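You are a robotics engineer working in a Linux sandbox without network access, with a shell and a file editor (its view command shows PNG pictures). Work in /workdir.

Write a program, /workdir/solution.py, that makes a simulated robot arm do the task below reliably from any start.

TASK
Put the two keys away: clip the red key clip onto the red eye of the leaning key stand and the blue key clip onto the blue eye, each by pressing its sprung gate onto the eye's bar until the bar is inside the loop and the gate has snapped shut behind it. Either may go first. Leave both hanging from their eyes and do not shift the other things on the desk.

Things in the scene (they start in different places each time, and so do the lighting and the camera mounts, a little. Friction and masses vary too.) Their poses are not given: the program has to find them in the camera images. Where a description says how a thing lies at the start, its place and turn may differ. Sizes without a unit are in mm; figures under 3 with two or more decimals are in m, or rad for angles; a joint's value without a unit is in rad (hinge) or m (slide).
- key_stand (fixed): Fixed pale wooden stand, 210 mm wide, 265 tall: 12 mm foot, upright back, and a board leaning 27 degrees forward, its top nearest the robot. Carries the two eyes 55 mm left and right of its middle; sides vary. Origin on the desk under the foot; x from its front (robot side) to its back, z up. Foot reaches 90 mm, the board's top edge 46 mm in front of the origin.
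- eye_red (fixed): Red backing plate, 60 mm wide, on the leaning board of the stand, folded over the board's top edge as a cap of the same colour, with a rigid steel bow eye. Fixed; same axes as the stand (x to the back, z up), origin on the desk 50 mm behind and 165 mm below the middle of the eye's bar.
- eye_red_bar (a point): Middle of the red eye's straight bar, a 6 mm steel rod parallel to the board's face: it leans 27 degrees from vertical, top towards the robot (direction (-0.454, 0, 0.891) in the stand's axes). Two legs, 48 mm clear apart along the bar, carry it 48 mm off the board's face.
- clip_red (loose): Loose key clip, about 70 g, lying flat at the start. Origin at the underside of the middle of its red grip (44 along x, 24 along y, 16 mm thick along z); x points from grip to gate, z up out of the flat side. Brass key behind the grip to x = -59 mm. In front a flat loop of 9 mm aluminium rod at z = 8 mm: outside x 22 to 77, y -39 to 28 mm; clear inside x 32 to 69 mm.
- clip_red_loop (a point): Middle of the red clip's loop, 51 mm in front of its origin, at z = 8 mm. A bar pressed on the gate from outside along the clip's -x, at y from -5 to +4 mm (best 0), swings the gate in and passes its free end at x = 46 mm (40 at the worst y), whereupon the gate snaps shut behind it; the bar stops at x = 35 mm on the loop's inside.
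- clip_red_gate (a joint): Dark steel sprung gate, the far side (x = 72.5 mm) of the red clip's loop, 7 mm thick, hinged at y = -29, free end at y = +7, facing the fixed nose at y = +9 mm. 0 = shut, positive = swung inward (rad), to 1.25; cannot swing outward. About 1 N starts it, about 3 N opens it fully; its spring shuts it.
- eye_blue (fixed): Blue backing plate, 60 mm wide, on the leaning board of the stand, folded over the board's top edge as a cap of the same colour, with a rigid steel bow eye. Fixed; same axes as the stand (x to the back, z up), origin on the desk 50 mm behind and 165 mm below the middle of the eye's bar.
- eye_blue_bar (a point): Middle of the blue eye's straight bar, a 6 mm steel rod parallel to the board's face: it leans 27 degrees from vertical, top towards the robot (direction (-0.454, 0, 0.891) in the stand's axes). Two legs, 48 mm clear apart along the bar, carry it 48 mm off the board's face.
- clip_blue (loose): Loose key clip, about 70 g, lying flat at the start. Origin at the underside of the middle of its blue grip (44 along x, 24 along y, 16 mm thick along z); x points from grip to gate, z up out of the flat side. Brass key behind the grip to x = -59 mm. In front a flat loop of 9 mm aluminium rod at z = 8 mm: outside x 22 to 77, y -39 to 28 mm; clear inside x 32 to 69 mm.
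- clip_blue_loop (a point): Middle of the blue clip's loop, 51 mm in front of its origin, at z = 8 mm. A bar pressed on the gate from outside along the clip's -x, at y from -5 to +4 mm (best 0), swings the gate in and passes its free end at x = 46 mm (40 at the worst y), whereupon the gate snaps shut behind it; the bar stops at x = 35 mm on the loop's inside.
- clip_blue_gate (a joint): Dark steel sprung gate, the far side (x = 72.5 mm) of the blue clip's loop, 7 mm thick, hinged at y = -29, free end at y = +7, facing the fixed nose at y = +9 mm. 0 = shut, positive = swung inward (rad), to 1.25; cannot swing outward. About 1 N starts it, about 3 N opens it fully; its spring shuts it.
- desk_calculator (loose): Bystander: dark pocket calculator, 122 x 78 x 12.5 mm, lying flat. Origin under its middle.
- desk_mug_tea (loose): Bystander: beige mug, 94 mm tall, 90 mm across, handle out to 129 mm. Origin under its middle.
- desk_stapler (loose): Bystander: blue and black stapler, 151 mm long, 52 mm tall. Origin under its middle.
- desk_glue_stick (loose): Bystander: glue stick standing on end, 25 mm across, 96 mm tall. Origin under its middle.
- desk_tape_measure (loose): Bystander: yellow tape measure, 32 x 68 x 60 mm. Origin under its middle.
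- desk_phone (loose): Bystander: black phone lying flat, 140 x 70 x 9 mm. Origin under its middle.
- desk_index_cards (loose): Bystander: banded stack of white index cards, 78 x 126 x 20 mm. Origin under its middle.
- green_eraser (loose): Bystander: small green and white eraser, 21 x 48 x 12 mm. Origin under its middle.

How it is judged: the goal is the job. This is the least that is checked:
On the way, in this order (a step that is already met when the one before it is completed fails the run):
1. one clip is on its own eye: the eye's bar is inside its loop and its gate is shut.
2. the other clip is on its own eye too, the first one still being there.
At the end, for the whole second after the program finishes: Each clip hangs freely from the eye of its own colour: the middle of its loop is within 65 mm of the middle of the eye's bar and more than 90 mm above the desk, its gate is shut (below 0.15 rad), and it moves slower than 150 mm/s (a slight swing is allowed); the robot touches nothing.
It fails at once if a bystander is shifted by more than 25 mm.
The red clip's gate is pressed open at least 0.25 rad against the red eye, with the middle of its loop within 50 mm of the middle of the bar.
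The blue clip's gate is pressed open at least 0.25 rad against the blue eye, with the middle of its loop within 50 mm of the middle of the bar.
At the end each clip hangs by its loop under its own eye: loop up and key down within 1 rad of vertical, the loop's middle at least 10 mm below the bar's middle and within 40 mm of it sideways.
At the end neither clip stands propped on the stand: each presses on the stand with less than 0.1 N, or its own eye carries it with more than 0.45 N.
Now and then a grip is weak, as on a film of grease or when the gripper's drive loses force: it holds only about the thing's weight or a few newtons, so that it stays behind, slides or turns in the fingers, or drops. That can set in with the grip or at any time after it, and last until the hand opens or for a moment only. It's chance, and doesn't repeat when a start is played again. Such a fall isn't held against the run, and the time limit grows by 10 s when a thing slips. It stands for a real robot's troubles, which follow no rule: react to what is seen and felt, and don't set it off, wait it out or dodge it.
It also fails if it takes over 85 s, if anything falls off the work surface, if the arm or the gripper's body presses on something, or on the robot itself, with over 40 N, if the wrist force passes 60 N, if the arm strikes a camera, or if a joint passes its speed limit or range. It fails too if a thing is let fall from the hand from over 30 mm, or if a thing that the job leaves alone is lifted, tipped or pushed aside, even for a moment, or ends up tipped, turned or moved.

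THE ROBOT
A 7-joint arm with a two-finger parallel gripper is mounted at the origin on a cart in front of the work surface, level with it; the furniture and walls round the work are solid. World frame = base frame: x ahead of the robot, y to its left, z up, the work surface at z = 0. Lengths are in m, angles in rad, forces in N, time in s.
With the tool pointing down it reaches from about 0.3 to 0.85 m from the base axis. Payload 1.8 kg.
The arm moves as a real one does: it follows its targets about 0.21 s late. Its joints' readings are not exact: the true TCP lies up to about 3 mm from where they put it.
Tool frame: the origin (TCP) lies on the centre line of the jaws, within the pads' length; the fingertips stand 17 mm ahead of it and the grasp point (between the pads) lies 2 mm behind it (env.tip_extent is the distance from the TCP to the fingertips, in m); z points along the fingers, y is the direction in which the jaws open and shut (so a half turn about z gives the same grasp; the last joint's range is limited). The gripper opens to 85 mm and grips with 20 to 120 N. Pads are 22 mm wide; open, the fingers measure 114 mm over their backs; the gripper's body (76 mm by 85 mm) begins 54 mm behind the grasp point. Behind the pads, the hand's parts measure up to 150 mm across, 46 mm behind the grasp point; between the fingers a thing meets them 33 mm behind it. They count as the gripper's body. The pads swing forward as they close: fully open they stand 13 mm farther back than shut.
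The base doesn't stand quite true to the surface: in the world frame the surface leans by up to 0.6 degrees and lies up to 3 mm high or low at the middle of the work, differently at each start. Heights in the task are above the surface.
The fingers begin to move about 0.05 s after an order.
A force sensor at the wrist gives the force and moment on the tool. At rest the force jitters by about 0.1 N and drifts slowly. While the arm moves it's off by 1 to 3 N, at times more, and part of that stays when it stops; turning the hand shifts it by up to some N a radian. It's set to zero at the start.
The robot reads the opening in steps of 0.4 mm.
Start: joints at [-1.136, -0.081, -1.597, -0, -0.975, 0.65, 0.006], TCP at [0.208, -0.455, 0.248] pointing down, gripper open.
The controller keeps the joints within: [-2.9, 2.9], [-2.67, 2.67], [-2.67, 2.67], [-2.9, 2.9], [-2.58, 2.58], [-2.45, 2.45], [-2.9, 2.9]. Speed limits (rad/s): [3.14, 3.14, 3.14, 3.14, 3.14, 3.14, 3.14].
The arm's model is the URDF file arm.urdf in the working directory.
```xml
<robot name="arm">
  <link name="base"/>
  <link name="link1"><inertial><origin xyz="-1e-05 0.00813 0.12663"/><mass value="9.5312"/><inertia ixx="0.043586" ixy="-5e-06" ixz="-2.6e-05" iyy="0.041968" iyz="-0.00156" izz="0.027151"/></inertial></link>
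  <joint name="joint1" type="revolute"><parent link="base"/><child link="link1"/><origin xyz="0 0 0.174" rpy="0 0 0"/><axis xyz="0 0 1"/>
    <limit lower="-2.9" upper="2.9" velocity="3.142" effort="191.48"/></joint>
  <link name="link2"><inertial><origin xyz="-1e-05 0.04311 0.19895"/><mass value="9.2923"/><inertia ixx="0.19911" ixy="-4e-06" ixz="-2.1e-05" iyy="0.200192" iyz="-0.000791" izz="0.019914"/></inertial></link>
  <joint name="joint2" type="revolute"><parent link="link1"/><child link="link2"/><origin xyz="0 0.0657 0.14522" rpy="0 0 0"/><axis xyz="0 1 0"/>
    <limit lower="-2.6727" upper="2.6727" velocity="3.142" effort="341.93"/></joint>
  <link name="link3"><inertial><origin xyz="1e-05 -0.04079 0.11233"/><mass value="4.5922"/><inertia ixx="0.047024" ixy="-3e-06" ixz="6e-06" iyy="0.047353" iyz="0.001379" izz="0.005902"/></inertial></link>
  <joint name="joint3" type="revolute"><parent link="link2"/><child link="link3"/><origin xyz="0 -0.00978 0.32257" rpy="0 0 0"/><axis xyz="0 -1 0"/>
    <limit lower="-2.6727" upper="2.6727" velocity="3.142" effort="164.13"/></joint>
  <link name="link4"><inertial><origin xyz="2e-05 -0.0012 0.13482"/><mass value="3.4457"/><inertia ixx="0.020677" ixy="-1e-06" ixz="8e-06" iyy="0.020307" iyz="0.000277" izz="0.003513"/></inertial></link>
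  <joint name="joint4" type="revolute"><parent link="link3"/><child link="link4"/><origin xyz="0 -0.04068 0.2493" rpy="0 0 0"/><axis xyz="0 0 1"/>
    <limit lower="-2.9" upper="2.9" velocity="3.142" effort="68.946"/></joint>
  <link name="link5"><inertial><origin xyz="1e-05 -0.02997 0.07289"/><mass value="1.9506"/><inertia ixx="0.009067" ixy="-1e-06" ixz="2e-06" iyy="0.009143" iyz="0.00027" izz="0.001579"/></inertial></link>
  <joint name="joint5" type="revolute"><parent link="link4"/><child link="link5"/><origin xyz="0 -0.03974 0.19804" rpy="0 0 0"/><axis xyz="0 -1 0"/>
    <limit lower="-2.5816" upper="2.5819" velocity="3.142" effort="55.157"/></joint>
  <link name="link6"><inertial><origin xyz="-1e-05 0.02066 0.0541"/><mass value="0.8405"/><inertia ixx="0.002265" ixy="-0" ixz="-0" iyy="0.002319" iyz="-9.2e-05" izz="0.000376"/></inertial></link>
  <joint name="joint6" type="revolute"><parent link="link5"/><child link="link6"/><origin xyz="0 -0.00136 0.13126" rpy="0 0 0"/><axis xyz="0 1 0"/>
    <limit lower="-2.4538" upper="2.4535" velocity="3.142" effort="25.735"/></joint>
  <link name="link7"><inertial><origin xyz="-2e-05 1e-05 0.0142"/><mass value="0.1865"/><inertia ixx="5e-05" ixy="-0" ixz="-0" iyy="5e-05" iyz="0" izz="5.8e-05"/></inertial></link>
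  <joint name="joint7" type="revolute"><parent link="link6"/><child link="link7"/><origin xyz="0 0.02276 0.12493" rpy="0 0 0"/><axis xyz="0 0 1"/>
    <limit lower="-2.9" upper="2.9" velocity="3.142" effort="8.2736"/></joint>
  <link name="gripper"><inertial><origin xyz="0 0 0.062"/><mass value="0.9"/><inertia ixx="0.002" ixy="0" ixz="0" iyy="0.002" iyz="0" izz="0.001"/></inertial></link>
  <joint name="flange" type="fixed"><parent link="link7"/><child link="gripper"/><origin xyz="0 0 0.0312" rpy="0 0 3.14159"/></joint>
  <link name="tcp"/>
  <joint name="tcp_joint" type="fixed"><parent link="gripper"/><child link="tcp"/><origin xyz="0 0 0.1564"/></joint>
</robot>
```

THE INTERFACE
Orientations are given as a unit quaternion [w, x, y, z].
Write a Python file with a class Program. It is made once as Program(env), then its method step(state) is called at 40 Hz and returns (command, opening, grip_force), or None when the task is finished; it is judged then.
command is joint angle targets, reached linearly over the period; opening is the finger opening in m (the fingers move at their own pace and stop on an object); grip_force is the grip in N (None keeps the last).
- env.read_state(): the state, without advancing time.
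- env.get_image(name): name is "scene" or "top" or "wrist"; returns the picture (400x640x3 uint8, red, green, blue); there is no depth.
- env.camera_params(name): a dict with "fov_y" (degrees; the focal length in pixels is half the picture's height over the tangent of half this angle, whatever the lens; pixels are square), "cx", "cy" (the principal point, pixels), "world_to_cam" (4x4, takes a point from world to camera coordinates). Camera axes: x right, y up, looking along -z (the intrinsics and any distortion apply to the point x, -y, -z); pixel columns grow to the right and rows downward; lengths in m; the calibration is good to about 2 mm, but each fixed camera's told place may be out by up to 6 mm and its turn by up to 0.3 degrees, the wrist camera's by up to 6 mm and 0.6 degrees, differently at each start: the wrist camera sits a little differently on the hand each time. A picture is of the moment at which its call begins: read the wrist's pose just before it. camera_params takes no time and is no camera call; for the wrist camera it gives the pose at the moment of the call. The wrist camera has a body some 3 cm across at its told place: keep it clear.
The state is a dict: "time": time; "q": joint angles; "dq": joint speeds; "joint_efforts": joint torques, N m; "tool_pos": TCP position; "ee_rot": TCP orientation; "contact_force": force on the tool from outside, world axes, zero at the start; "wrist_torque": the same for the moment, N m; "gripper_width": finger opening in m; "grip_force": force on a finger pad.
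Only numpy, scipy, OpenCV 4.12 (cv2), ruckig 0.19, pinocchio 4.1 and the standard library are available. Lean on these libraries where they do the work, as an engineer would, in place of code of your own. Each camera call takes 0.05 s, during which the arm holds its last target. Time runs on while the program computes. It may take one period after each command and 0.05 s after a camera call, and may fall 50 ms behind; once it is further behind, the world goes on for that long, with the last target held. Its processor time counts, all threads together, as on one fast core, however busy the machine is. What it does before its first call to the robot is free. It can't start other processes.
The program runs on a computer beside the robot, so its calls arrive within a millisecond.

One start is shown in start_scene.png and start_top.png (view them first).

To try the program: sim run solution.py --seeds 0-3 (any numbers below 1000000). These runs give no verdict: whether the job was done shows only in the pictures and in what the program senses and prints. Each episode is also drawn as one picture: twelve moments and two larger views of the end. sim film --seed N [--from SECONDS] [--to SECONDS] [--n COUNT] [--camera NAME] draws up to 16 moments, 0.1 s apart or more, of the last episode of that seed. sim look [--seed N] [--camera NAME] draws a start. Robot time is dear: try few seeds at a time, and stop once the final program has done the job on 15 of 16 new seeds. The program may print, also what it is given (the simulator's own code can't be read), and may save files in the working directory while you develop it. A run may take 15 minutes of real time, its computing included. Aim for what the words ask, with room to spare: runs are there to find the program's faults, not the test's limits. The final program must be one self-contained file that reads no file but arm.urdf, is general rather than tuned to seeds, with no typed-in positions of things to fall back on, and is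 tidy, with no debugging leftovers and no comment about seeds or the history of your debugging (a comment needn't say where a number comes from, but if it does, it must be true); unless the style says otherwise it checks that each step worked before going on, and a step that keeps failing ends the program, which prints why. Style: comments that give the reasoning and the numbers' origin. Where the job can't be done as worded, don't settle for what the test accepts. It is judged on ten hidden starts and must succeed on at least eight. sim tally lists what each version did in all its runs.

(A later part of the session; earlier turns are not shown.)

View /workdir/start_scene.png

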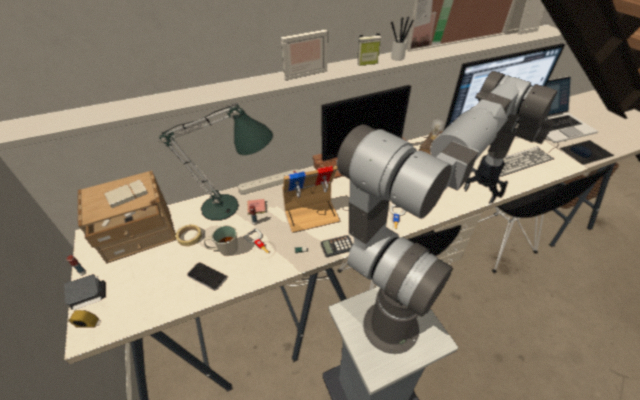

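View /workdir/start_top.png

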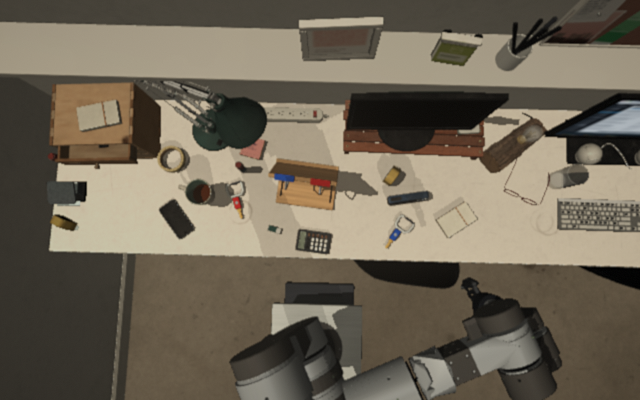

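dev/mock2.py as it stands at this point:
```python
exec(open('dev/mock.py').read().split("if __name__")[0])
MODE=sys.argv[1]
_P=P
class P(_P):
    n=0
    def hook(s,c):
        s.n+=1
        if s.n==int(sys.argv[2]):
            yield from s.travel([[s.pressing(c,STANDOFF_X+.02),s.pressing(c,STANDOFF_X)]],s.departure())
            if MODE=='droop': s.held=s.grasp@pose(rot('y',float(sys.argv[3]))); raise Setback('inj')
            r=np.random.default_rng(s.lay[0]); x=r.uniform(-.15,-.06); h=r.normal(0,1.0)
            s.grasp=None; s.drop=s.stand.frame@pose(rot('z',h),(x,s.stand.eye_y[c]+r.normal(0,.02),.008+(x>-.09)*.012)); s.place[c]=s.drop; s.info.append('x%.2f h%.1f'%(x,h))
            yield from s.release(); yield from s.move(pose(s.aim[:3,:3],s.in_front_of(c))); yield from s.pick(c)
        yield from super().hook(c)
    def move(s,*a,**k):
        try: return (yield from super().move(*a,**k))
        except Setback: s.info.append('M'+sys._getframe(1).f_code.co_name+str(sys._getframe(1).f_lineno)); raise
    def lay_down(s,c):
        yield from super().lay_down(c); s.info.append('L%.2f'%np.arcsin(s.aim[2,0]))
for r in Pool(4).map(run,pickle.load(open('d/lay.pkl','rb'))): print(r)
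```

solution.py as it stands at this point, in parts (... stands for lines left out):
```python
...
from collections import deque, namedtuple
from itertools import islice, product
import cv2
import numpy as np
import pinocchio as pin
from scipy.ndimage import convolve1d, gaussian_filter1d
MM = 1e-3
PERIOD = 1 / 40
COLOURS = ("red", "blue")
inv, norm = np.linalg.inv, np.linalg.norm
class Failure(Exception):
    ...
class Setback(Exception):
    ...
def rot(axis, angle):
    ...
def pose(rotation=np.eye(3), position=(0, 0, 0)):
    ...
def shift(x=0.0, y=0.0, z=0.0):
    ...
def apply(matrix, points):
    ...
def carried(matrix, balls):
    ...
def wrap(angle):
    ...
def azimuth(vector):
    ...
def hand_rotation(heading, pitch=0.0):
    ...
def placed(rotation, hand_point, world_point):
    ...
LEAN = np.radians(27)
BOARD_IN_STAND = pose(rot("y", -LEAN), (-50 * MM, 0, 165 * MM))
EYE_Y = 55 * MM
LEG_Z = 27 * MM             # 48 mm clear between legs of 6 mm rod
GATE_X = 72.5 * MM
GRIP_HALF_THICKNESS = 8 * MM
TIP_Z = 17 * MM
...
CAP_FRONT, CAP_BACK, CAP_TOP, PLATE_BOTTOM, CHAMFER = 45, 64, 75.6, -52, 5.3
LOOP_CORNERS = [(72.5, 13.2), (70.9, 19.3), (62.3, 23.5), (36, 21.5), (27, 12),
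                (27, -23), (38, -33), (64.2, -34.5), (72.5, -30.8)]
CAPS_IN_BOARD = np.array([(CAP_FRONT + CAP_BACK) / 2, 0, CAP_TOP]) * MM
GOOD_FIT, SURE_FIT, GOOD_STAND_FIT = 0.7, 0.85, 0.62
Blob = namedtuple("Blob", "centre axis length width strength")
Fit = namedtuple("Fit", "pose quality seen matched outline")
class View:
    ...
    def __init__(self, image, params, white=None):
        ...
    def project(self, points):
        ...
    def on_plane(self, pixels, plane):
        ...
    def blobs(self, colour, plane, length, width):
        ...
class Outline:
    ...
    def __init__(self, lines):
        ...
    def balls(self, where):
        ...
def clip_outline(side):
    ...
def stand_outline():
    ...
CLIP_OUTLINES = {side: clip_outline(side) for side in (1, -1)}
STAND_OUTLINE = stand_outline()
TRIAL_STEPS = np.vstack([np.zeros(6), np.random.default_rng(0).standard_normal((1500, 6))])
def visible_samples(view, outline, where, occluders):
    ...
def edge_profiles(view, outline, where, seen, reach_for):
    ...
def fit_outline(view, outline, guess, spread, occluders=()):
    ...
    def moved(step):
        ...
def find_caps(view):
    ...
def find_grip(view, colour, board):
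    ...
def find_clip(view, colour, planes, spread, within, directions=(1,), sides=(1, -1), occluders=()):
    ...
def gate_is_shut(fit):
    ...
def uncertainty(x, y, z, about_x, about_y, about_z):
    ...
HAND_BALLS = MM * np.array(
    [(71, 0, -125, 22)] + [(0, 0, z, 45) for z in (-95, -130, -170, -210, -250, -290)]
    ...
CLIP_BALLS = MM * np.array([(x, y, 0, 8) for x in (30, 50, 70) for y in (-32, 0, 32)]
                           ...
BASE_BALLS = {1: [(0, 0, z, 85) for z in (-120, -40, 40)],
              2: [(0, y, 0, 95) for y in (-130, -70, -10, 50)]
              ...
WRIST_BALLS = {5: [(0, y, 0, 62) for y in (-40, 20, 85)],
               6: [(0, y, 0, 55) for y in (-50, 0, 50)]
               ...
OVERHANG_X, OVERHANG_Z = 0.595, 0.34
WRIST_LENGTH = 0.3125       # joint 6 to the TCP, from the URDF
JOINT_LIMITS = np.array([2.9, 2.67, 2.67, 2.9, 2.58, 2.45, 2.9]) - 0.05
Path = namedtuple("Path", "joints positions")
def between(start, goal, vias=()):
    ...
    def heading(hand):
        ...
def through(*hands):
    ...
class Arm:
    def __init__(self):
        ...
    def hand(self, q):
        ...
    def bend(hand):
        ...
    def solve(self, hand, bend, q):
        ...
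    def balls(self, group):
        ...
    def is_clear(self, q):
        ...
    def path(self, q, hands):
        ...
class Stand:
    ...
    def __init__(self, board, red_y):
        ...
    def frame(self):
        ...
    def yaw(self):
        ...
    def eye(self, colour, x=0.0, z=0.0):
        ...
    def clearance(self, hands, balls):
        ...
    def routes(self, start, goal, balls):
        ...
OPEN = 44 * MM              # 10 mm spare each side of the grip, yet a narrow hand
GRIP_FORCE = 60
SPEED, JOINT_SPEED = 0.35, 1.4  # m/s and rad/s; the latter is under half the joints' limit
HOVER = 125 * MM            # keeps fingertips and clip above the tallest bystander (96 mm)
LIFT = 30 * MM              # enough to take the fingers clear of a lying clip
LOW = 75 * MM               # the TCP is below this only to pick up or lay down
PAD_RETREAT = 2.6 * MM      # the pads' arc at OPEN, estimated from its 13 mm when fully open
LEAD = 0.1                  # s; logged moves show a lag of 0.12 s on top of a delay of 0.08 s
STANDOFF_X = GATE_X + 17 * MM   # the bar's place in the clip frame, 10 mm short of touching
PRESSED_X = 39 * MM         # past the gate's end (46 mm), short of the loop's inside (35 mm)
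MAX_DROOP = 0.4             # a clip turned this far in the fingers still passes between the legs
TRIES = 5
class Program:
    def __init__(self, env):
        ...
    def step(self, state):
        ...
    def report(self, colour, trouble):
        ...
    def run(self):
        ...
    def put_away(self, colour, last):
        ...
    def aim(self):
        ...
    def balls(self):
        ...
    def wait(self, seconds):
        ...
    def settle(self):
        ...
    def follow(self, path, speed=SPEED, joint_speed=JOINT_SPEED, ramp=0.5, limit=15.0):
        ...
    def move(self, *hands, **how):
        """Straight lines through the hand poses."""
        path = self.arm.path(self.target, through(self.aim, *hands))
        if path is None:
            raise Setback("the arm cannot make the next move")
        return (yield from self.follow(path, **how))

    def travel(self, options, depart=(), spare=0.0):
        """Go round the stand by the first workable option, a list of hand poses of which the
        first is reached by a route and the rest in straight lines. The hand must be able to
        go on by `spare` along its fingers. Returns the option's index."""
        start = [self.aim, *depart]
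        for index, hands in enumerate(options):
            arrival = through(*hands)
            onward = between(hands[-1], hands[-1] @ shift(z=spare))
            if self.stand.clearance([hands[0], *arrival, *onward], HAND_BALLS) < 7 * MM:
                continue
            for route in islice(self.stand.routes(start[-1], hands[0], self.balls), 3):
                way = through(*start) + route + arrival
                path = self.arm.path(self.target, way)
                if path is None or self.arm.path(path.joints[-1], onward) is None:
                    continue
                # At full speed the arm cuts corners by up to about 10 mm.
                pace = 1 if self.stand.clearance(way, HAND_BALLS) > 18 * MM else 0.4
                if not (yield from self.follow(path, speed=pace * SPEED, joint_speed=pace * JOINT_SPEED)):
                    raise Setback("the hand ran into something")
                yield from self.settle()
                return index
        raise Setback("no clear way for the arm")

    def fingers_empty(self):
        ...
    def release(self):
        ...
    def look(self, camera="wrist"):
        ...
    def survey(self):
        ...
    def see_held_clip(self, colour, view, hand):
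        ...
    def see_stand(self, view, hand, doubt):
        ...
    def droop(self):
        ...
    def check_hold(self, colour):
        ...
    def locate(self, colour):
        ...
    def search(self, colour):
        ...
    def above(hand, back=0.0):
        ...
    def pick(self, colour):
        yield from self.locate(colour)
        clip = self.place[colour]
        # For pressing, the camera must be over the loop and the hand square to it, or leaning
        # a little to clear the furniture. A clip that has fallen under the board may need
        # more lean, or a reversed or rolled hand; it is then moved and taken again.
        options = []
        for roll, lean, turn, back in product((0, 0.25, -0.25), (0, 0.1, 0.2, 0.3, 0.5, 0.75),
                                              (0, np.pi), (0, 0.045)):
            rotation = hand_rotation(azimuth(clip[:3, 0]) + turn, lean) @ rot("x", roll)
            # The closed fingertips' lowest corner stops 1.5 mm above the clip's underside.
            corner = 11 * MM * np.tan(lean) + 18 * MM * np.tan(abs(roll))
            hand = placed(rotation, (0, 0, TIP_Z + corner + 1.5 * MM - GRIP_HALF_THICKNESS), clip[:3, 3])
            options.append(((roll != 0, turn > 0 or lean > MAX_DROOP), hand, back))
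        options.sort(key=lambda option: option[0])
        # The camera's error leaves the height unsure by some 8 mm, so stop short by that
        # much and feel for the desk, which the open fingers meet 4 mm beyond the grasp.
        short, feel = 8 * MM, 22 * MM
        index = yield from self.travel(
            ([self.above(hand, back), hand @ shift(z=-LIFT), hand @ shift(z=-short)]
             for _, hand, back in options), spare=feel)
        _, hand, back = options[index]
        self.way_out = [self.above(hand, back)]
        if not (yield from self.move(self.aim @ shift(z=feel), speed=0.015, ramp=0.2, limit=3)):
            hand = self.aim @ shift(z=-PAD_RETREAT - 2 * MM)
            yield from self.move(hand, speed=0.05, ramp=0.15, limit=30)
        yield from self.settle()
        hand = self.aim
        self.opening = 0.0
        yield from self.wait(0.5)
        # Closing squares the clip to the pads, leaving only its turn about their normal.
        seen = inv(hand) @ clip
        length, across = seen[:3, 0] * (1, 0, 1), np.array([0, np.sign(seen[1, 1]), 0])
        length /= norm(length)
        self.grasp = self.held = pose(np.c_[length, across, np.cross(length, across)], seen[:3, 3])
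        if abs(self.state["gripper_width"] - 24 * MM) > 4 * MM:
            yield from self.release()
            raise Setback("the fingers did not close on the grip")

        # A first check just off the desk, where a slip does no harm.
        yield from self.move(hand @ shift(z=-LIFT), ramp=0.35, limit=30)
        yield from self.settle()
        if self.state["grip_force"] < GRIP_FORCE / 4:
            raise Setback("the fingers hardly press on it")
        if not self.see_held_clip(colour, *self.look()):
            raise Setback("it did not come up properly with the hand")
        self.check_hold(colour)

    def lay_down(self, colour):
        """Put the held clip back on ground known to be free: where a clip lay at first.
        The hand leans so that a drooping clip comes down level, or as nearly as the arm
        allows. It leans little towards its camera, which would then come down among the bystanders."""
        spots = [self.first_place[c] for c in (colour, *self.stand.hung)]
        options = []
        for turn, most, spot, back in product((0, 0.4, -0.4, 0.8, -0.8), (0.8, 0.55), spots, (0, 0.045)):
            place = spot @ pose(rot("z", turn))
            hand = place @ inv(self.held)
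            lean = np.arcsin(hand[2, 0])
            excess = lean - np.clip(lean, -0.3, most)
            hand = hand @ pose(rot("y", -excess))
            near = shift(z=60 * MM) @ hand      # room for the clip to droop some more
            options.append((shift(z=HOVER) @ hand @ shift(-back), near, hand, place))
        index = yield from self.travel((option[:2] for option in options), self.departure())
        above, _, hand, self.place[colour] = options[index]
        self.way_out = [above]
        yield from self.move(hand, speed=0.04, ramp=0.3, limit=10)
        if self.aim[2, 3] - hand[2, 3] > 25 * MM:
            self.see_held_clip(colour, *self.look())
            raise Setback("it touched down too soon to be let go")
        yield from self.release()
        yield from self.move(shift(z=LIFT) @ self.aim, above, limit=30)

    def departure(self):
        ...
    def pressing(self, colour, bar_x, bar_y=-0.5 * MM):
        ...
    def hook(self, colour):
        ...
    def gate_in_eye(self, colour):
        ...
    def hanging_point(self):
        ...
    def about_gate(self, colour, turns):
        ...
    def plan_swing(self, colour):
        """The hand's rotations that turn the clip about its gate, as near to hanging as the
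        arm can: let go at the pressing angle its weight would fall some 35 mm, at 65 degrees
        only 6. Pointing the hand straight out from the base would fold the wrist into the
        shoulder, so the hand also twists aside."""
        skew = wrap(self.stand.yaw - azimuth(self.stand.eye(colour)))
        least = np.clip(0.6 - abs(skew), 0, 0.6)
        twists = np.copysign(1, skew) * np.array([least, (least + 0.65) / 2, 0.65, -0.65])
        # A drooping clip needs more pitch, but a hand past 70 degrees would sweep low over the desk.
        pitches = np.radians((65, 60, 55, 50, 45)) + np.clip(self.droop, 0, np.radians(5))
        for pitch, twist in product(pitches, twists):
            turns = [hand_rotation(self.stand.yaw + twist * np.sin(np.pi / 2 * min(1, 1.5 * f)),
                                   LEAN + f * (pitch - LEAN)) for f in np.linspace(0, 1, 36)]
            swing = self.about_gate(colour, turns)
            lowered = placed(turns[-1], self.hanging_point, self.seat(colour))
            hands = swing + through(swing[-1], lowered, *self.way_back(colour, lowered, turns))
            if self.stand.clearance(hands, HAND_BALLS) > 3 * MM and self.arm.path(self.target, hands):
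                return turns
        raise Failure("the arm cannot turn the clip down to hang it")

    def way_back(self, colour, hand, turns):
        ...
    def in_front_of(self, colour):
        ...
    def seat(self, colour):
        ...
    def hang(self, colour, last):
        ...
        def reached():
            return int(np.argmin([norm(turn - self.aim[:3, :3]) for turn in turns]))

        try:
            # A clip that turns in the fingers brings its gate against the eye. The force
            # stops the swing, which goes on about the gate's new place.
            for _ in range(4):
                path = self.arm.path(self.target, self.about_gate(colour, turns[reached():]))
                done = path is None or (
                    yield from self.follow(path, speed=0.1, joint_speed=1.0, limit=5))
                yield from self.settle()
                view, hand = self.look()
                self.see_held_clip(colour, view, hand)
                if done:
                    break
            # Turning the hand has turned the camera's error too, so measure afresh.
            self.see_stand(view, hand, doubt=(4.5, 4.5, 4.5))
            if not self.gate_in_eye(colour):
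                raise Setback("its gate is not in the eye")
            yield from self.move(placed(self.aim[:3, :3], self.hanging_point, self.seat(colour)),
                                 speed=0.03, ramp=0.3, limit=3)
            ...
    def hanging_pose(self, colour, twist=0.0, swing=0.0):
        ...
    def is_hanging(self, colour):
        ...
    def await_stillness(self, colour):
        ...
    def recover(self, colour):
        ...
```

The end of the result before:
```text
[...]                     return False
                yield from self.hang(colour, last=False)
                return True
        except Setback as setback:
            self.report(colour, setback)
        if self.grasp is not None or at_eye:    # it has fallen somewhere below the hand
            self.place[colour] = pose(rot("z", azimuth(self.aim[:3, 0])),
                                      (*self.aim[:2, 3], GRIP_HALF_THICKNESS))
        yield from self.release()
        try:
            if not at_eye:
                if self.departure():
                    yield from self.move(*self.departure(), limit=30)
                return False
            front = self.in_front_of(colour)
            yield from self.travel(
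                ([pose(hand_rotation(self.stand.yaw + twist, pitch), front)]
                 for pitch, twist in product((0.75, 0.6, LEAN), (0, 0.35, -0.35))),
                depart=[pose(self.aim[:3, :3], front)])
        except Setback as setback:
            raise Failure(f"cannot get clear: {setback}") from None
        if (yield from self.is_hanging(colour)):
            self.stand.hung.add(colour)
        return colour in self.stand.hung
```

```bash
cd /workdir; python3 - <<'E'
exec(open('dev/ed.py').read())
span("    def travel(","                way = through(*start)",'''    def travel(self, options, depart=(), unrun=0):
        """Go round the stand by the first workable option, a list of hand poses of which the
        first is reached by a route and the rest in straight lines. The last `unrun` poses
        are only checked, for the caller to go on to with care. Returns the option's index."""
        start = [self.aim, *depart]
        for index, hands in enumerate(options):
            count = len(hands) - unrun
            arrival, onward = through(*hands[:count]), through(*hands[count - 1:])
            if self.stand.clearance([hands[0], *arrival, *onward], HAND_BALLS) < 7 * MM:
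                continue
            for route in islice(self.stand.routes(start[-1], hands[0], self.balls), 3):
''')
span("        short, feel =","            hand = self.aim @ shift(z=-PAD",'''        short, beyond = shift(z=-8 * MM), shift(z=14 * MM)
        index = yield from self.travel(
            ([self.above(hand, back), hand @ shift(z=-LIFT), hand @ short, hand @ beyond]
             for _, hand, back in options), unrun=1)
        _, hand, back = options[index]
        self.way_out = [self.above(hand, back)]
        if not (yield from self.move(hand @ beyond, speed=0.015, ramp=0.2, limit=3)):
''')
span("        The hand leans so that a drooping","        self.way_out = [above]",'''        The hand leans so that a drooping clip comes down nearly level, as far as it can
        without folding the wrist or bringing the camera down among the bystanders."""
        spots = [self.first_place[c] @ shift(x) for x in (0, -0.05) for c in (colour, *self.stand.hung)]
        options, places = [], []
        for turn, spot, leans in product((0, 0.4, -0.4, 0.8, -0.8), spots, ((-0.3, 0.62), (-0.15, 0.5))):
            places.append(spot @ pose(rot("z", turn)))
            hand = places[-1] @ inv(self.held)
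            lean = np.arcsin(hand[2, 0])
            hand = hand @ pose(rot("y", np.clip(lean, *leans) - lean))
            # The last 60 mm are felt for, in case the clip has drooped some more.
            above = shift(z=HOVER) @ hand
            options.append([above, shift(z=60 * MM) @ hand, hand, above])
        index = yield from self.travel(options, self.departure(), unrun=2)
        *_, hand, above = options[index]
        self.place[colour] = places[index]
''')
rep("self.move(shift(z=LIFT) @ self.aim, above, limit=30)","self.move(above, limit=30)")
span("        # A drooping clip needs more pitch","        for pitch, twist in product(pitches",'''        # A clearly drooping clip needs more pitch, though that brings the wrist low over the desk.
        pitches = np.radians(np.arange(65, 40, -5) + np.clip(np.degrees(self.droop) - 7, 0, 15))
''')
rep("speed=0.03, ramp=0.3, limit=3)","speed=0.03, ramp=0.3, limit=4)")
save()
E
wc -l solution.py; grep -n "^def \|^class " solution.py | tr '\n' ' '
export OMP_NUM_THREADS=1;for a in "drop 2" "droop 1 0.8" "droop 2 0.8" "droop 2 -0.5"; do python3 dev/mock2.py $a > d/o2; echo $a; grep clip: d/o2 | sed 's/.*clip: //' | sort | uniq -c; grep '^[0-9]* T' d/o2 | grep "FAIL\|'M\|stand-\|stand0.00[0-4]\|T[6-9]"| cut -d' ' -f1-3,9,13- | cut -c1-170; done; python3 dev/mock.py | grep -v Both| awk '{print $2,$NF=="FAIL"}' | sort | sed -n '1p;35p;$p'
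```

```text
1123 solution.py
34:class Failure(Exception): 38:class Setback(Exception): 44:def rot(axis, angle): 48:def pose(rotation=np.eye(3), position=(0, 0, 0)): 54:def shift(x=0.0, y=0.0, z=0.0): 58:def apply(matrix, points): 62:def carried(matrix, balls): 67:def wrap(angle): 71:def azimuth(vector): 75:def hand_rotation(heading, pitch=0.0): 80:def placed(rotation, hand_point, world_point): 112:class View: 175:class Outline: 195:def clip_outline(side): 206:def stand_outline(): 228:def visible_samples(view, outline, where, occluders): 245:def edge_profiles(view, outline, where, seen, reach_for): 271:def fit_outline(view, outline, guess, spread, occluders=()): 314:def find_caps(view): 336:def find_grip(view, colour, board): 353:def find_clip(view, colour, planes, spread, within, directions=(1,), sides=(1, -1), occluders=()): 371:def gate_is_shut(fit): 376:def uncertainty(x, y, z, about_x, about_y, about_z): 410:def between(start, goal, vias=()): 428:def through(*hands): 432:class Arm: 491:class Stand: 563:class Program: drop 2
     30 it does not sit right in the fingers for pressing
      2 no clear way for the arm
droop 1 0.8
     70 inj
droop 2 0.8
     70 inj
droop 2 -0.5
     70 inj
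T29.3 0
T31.9 0
T33.8 0
```

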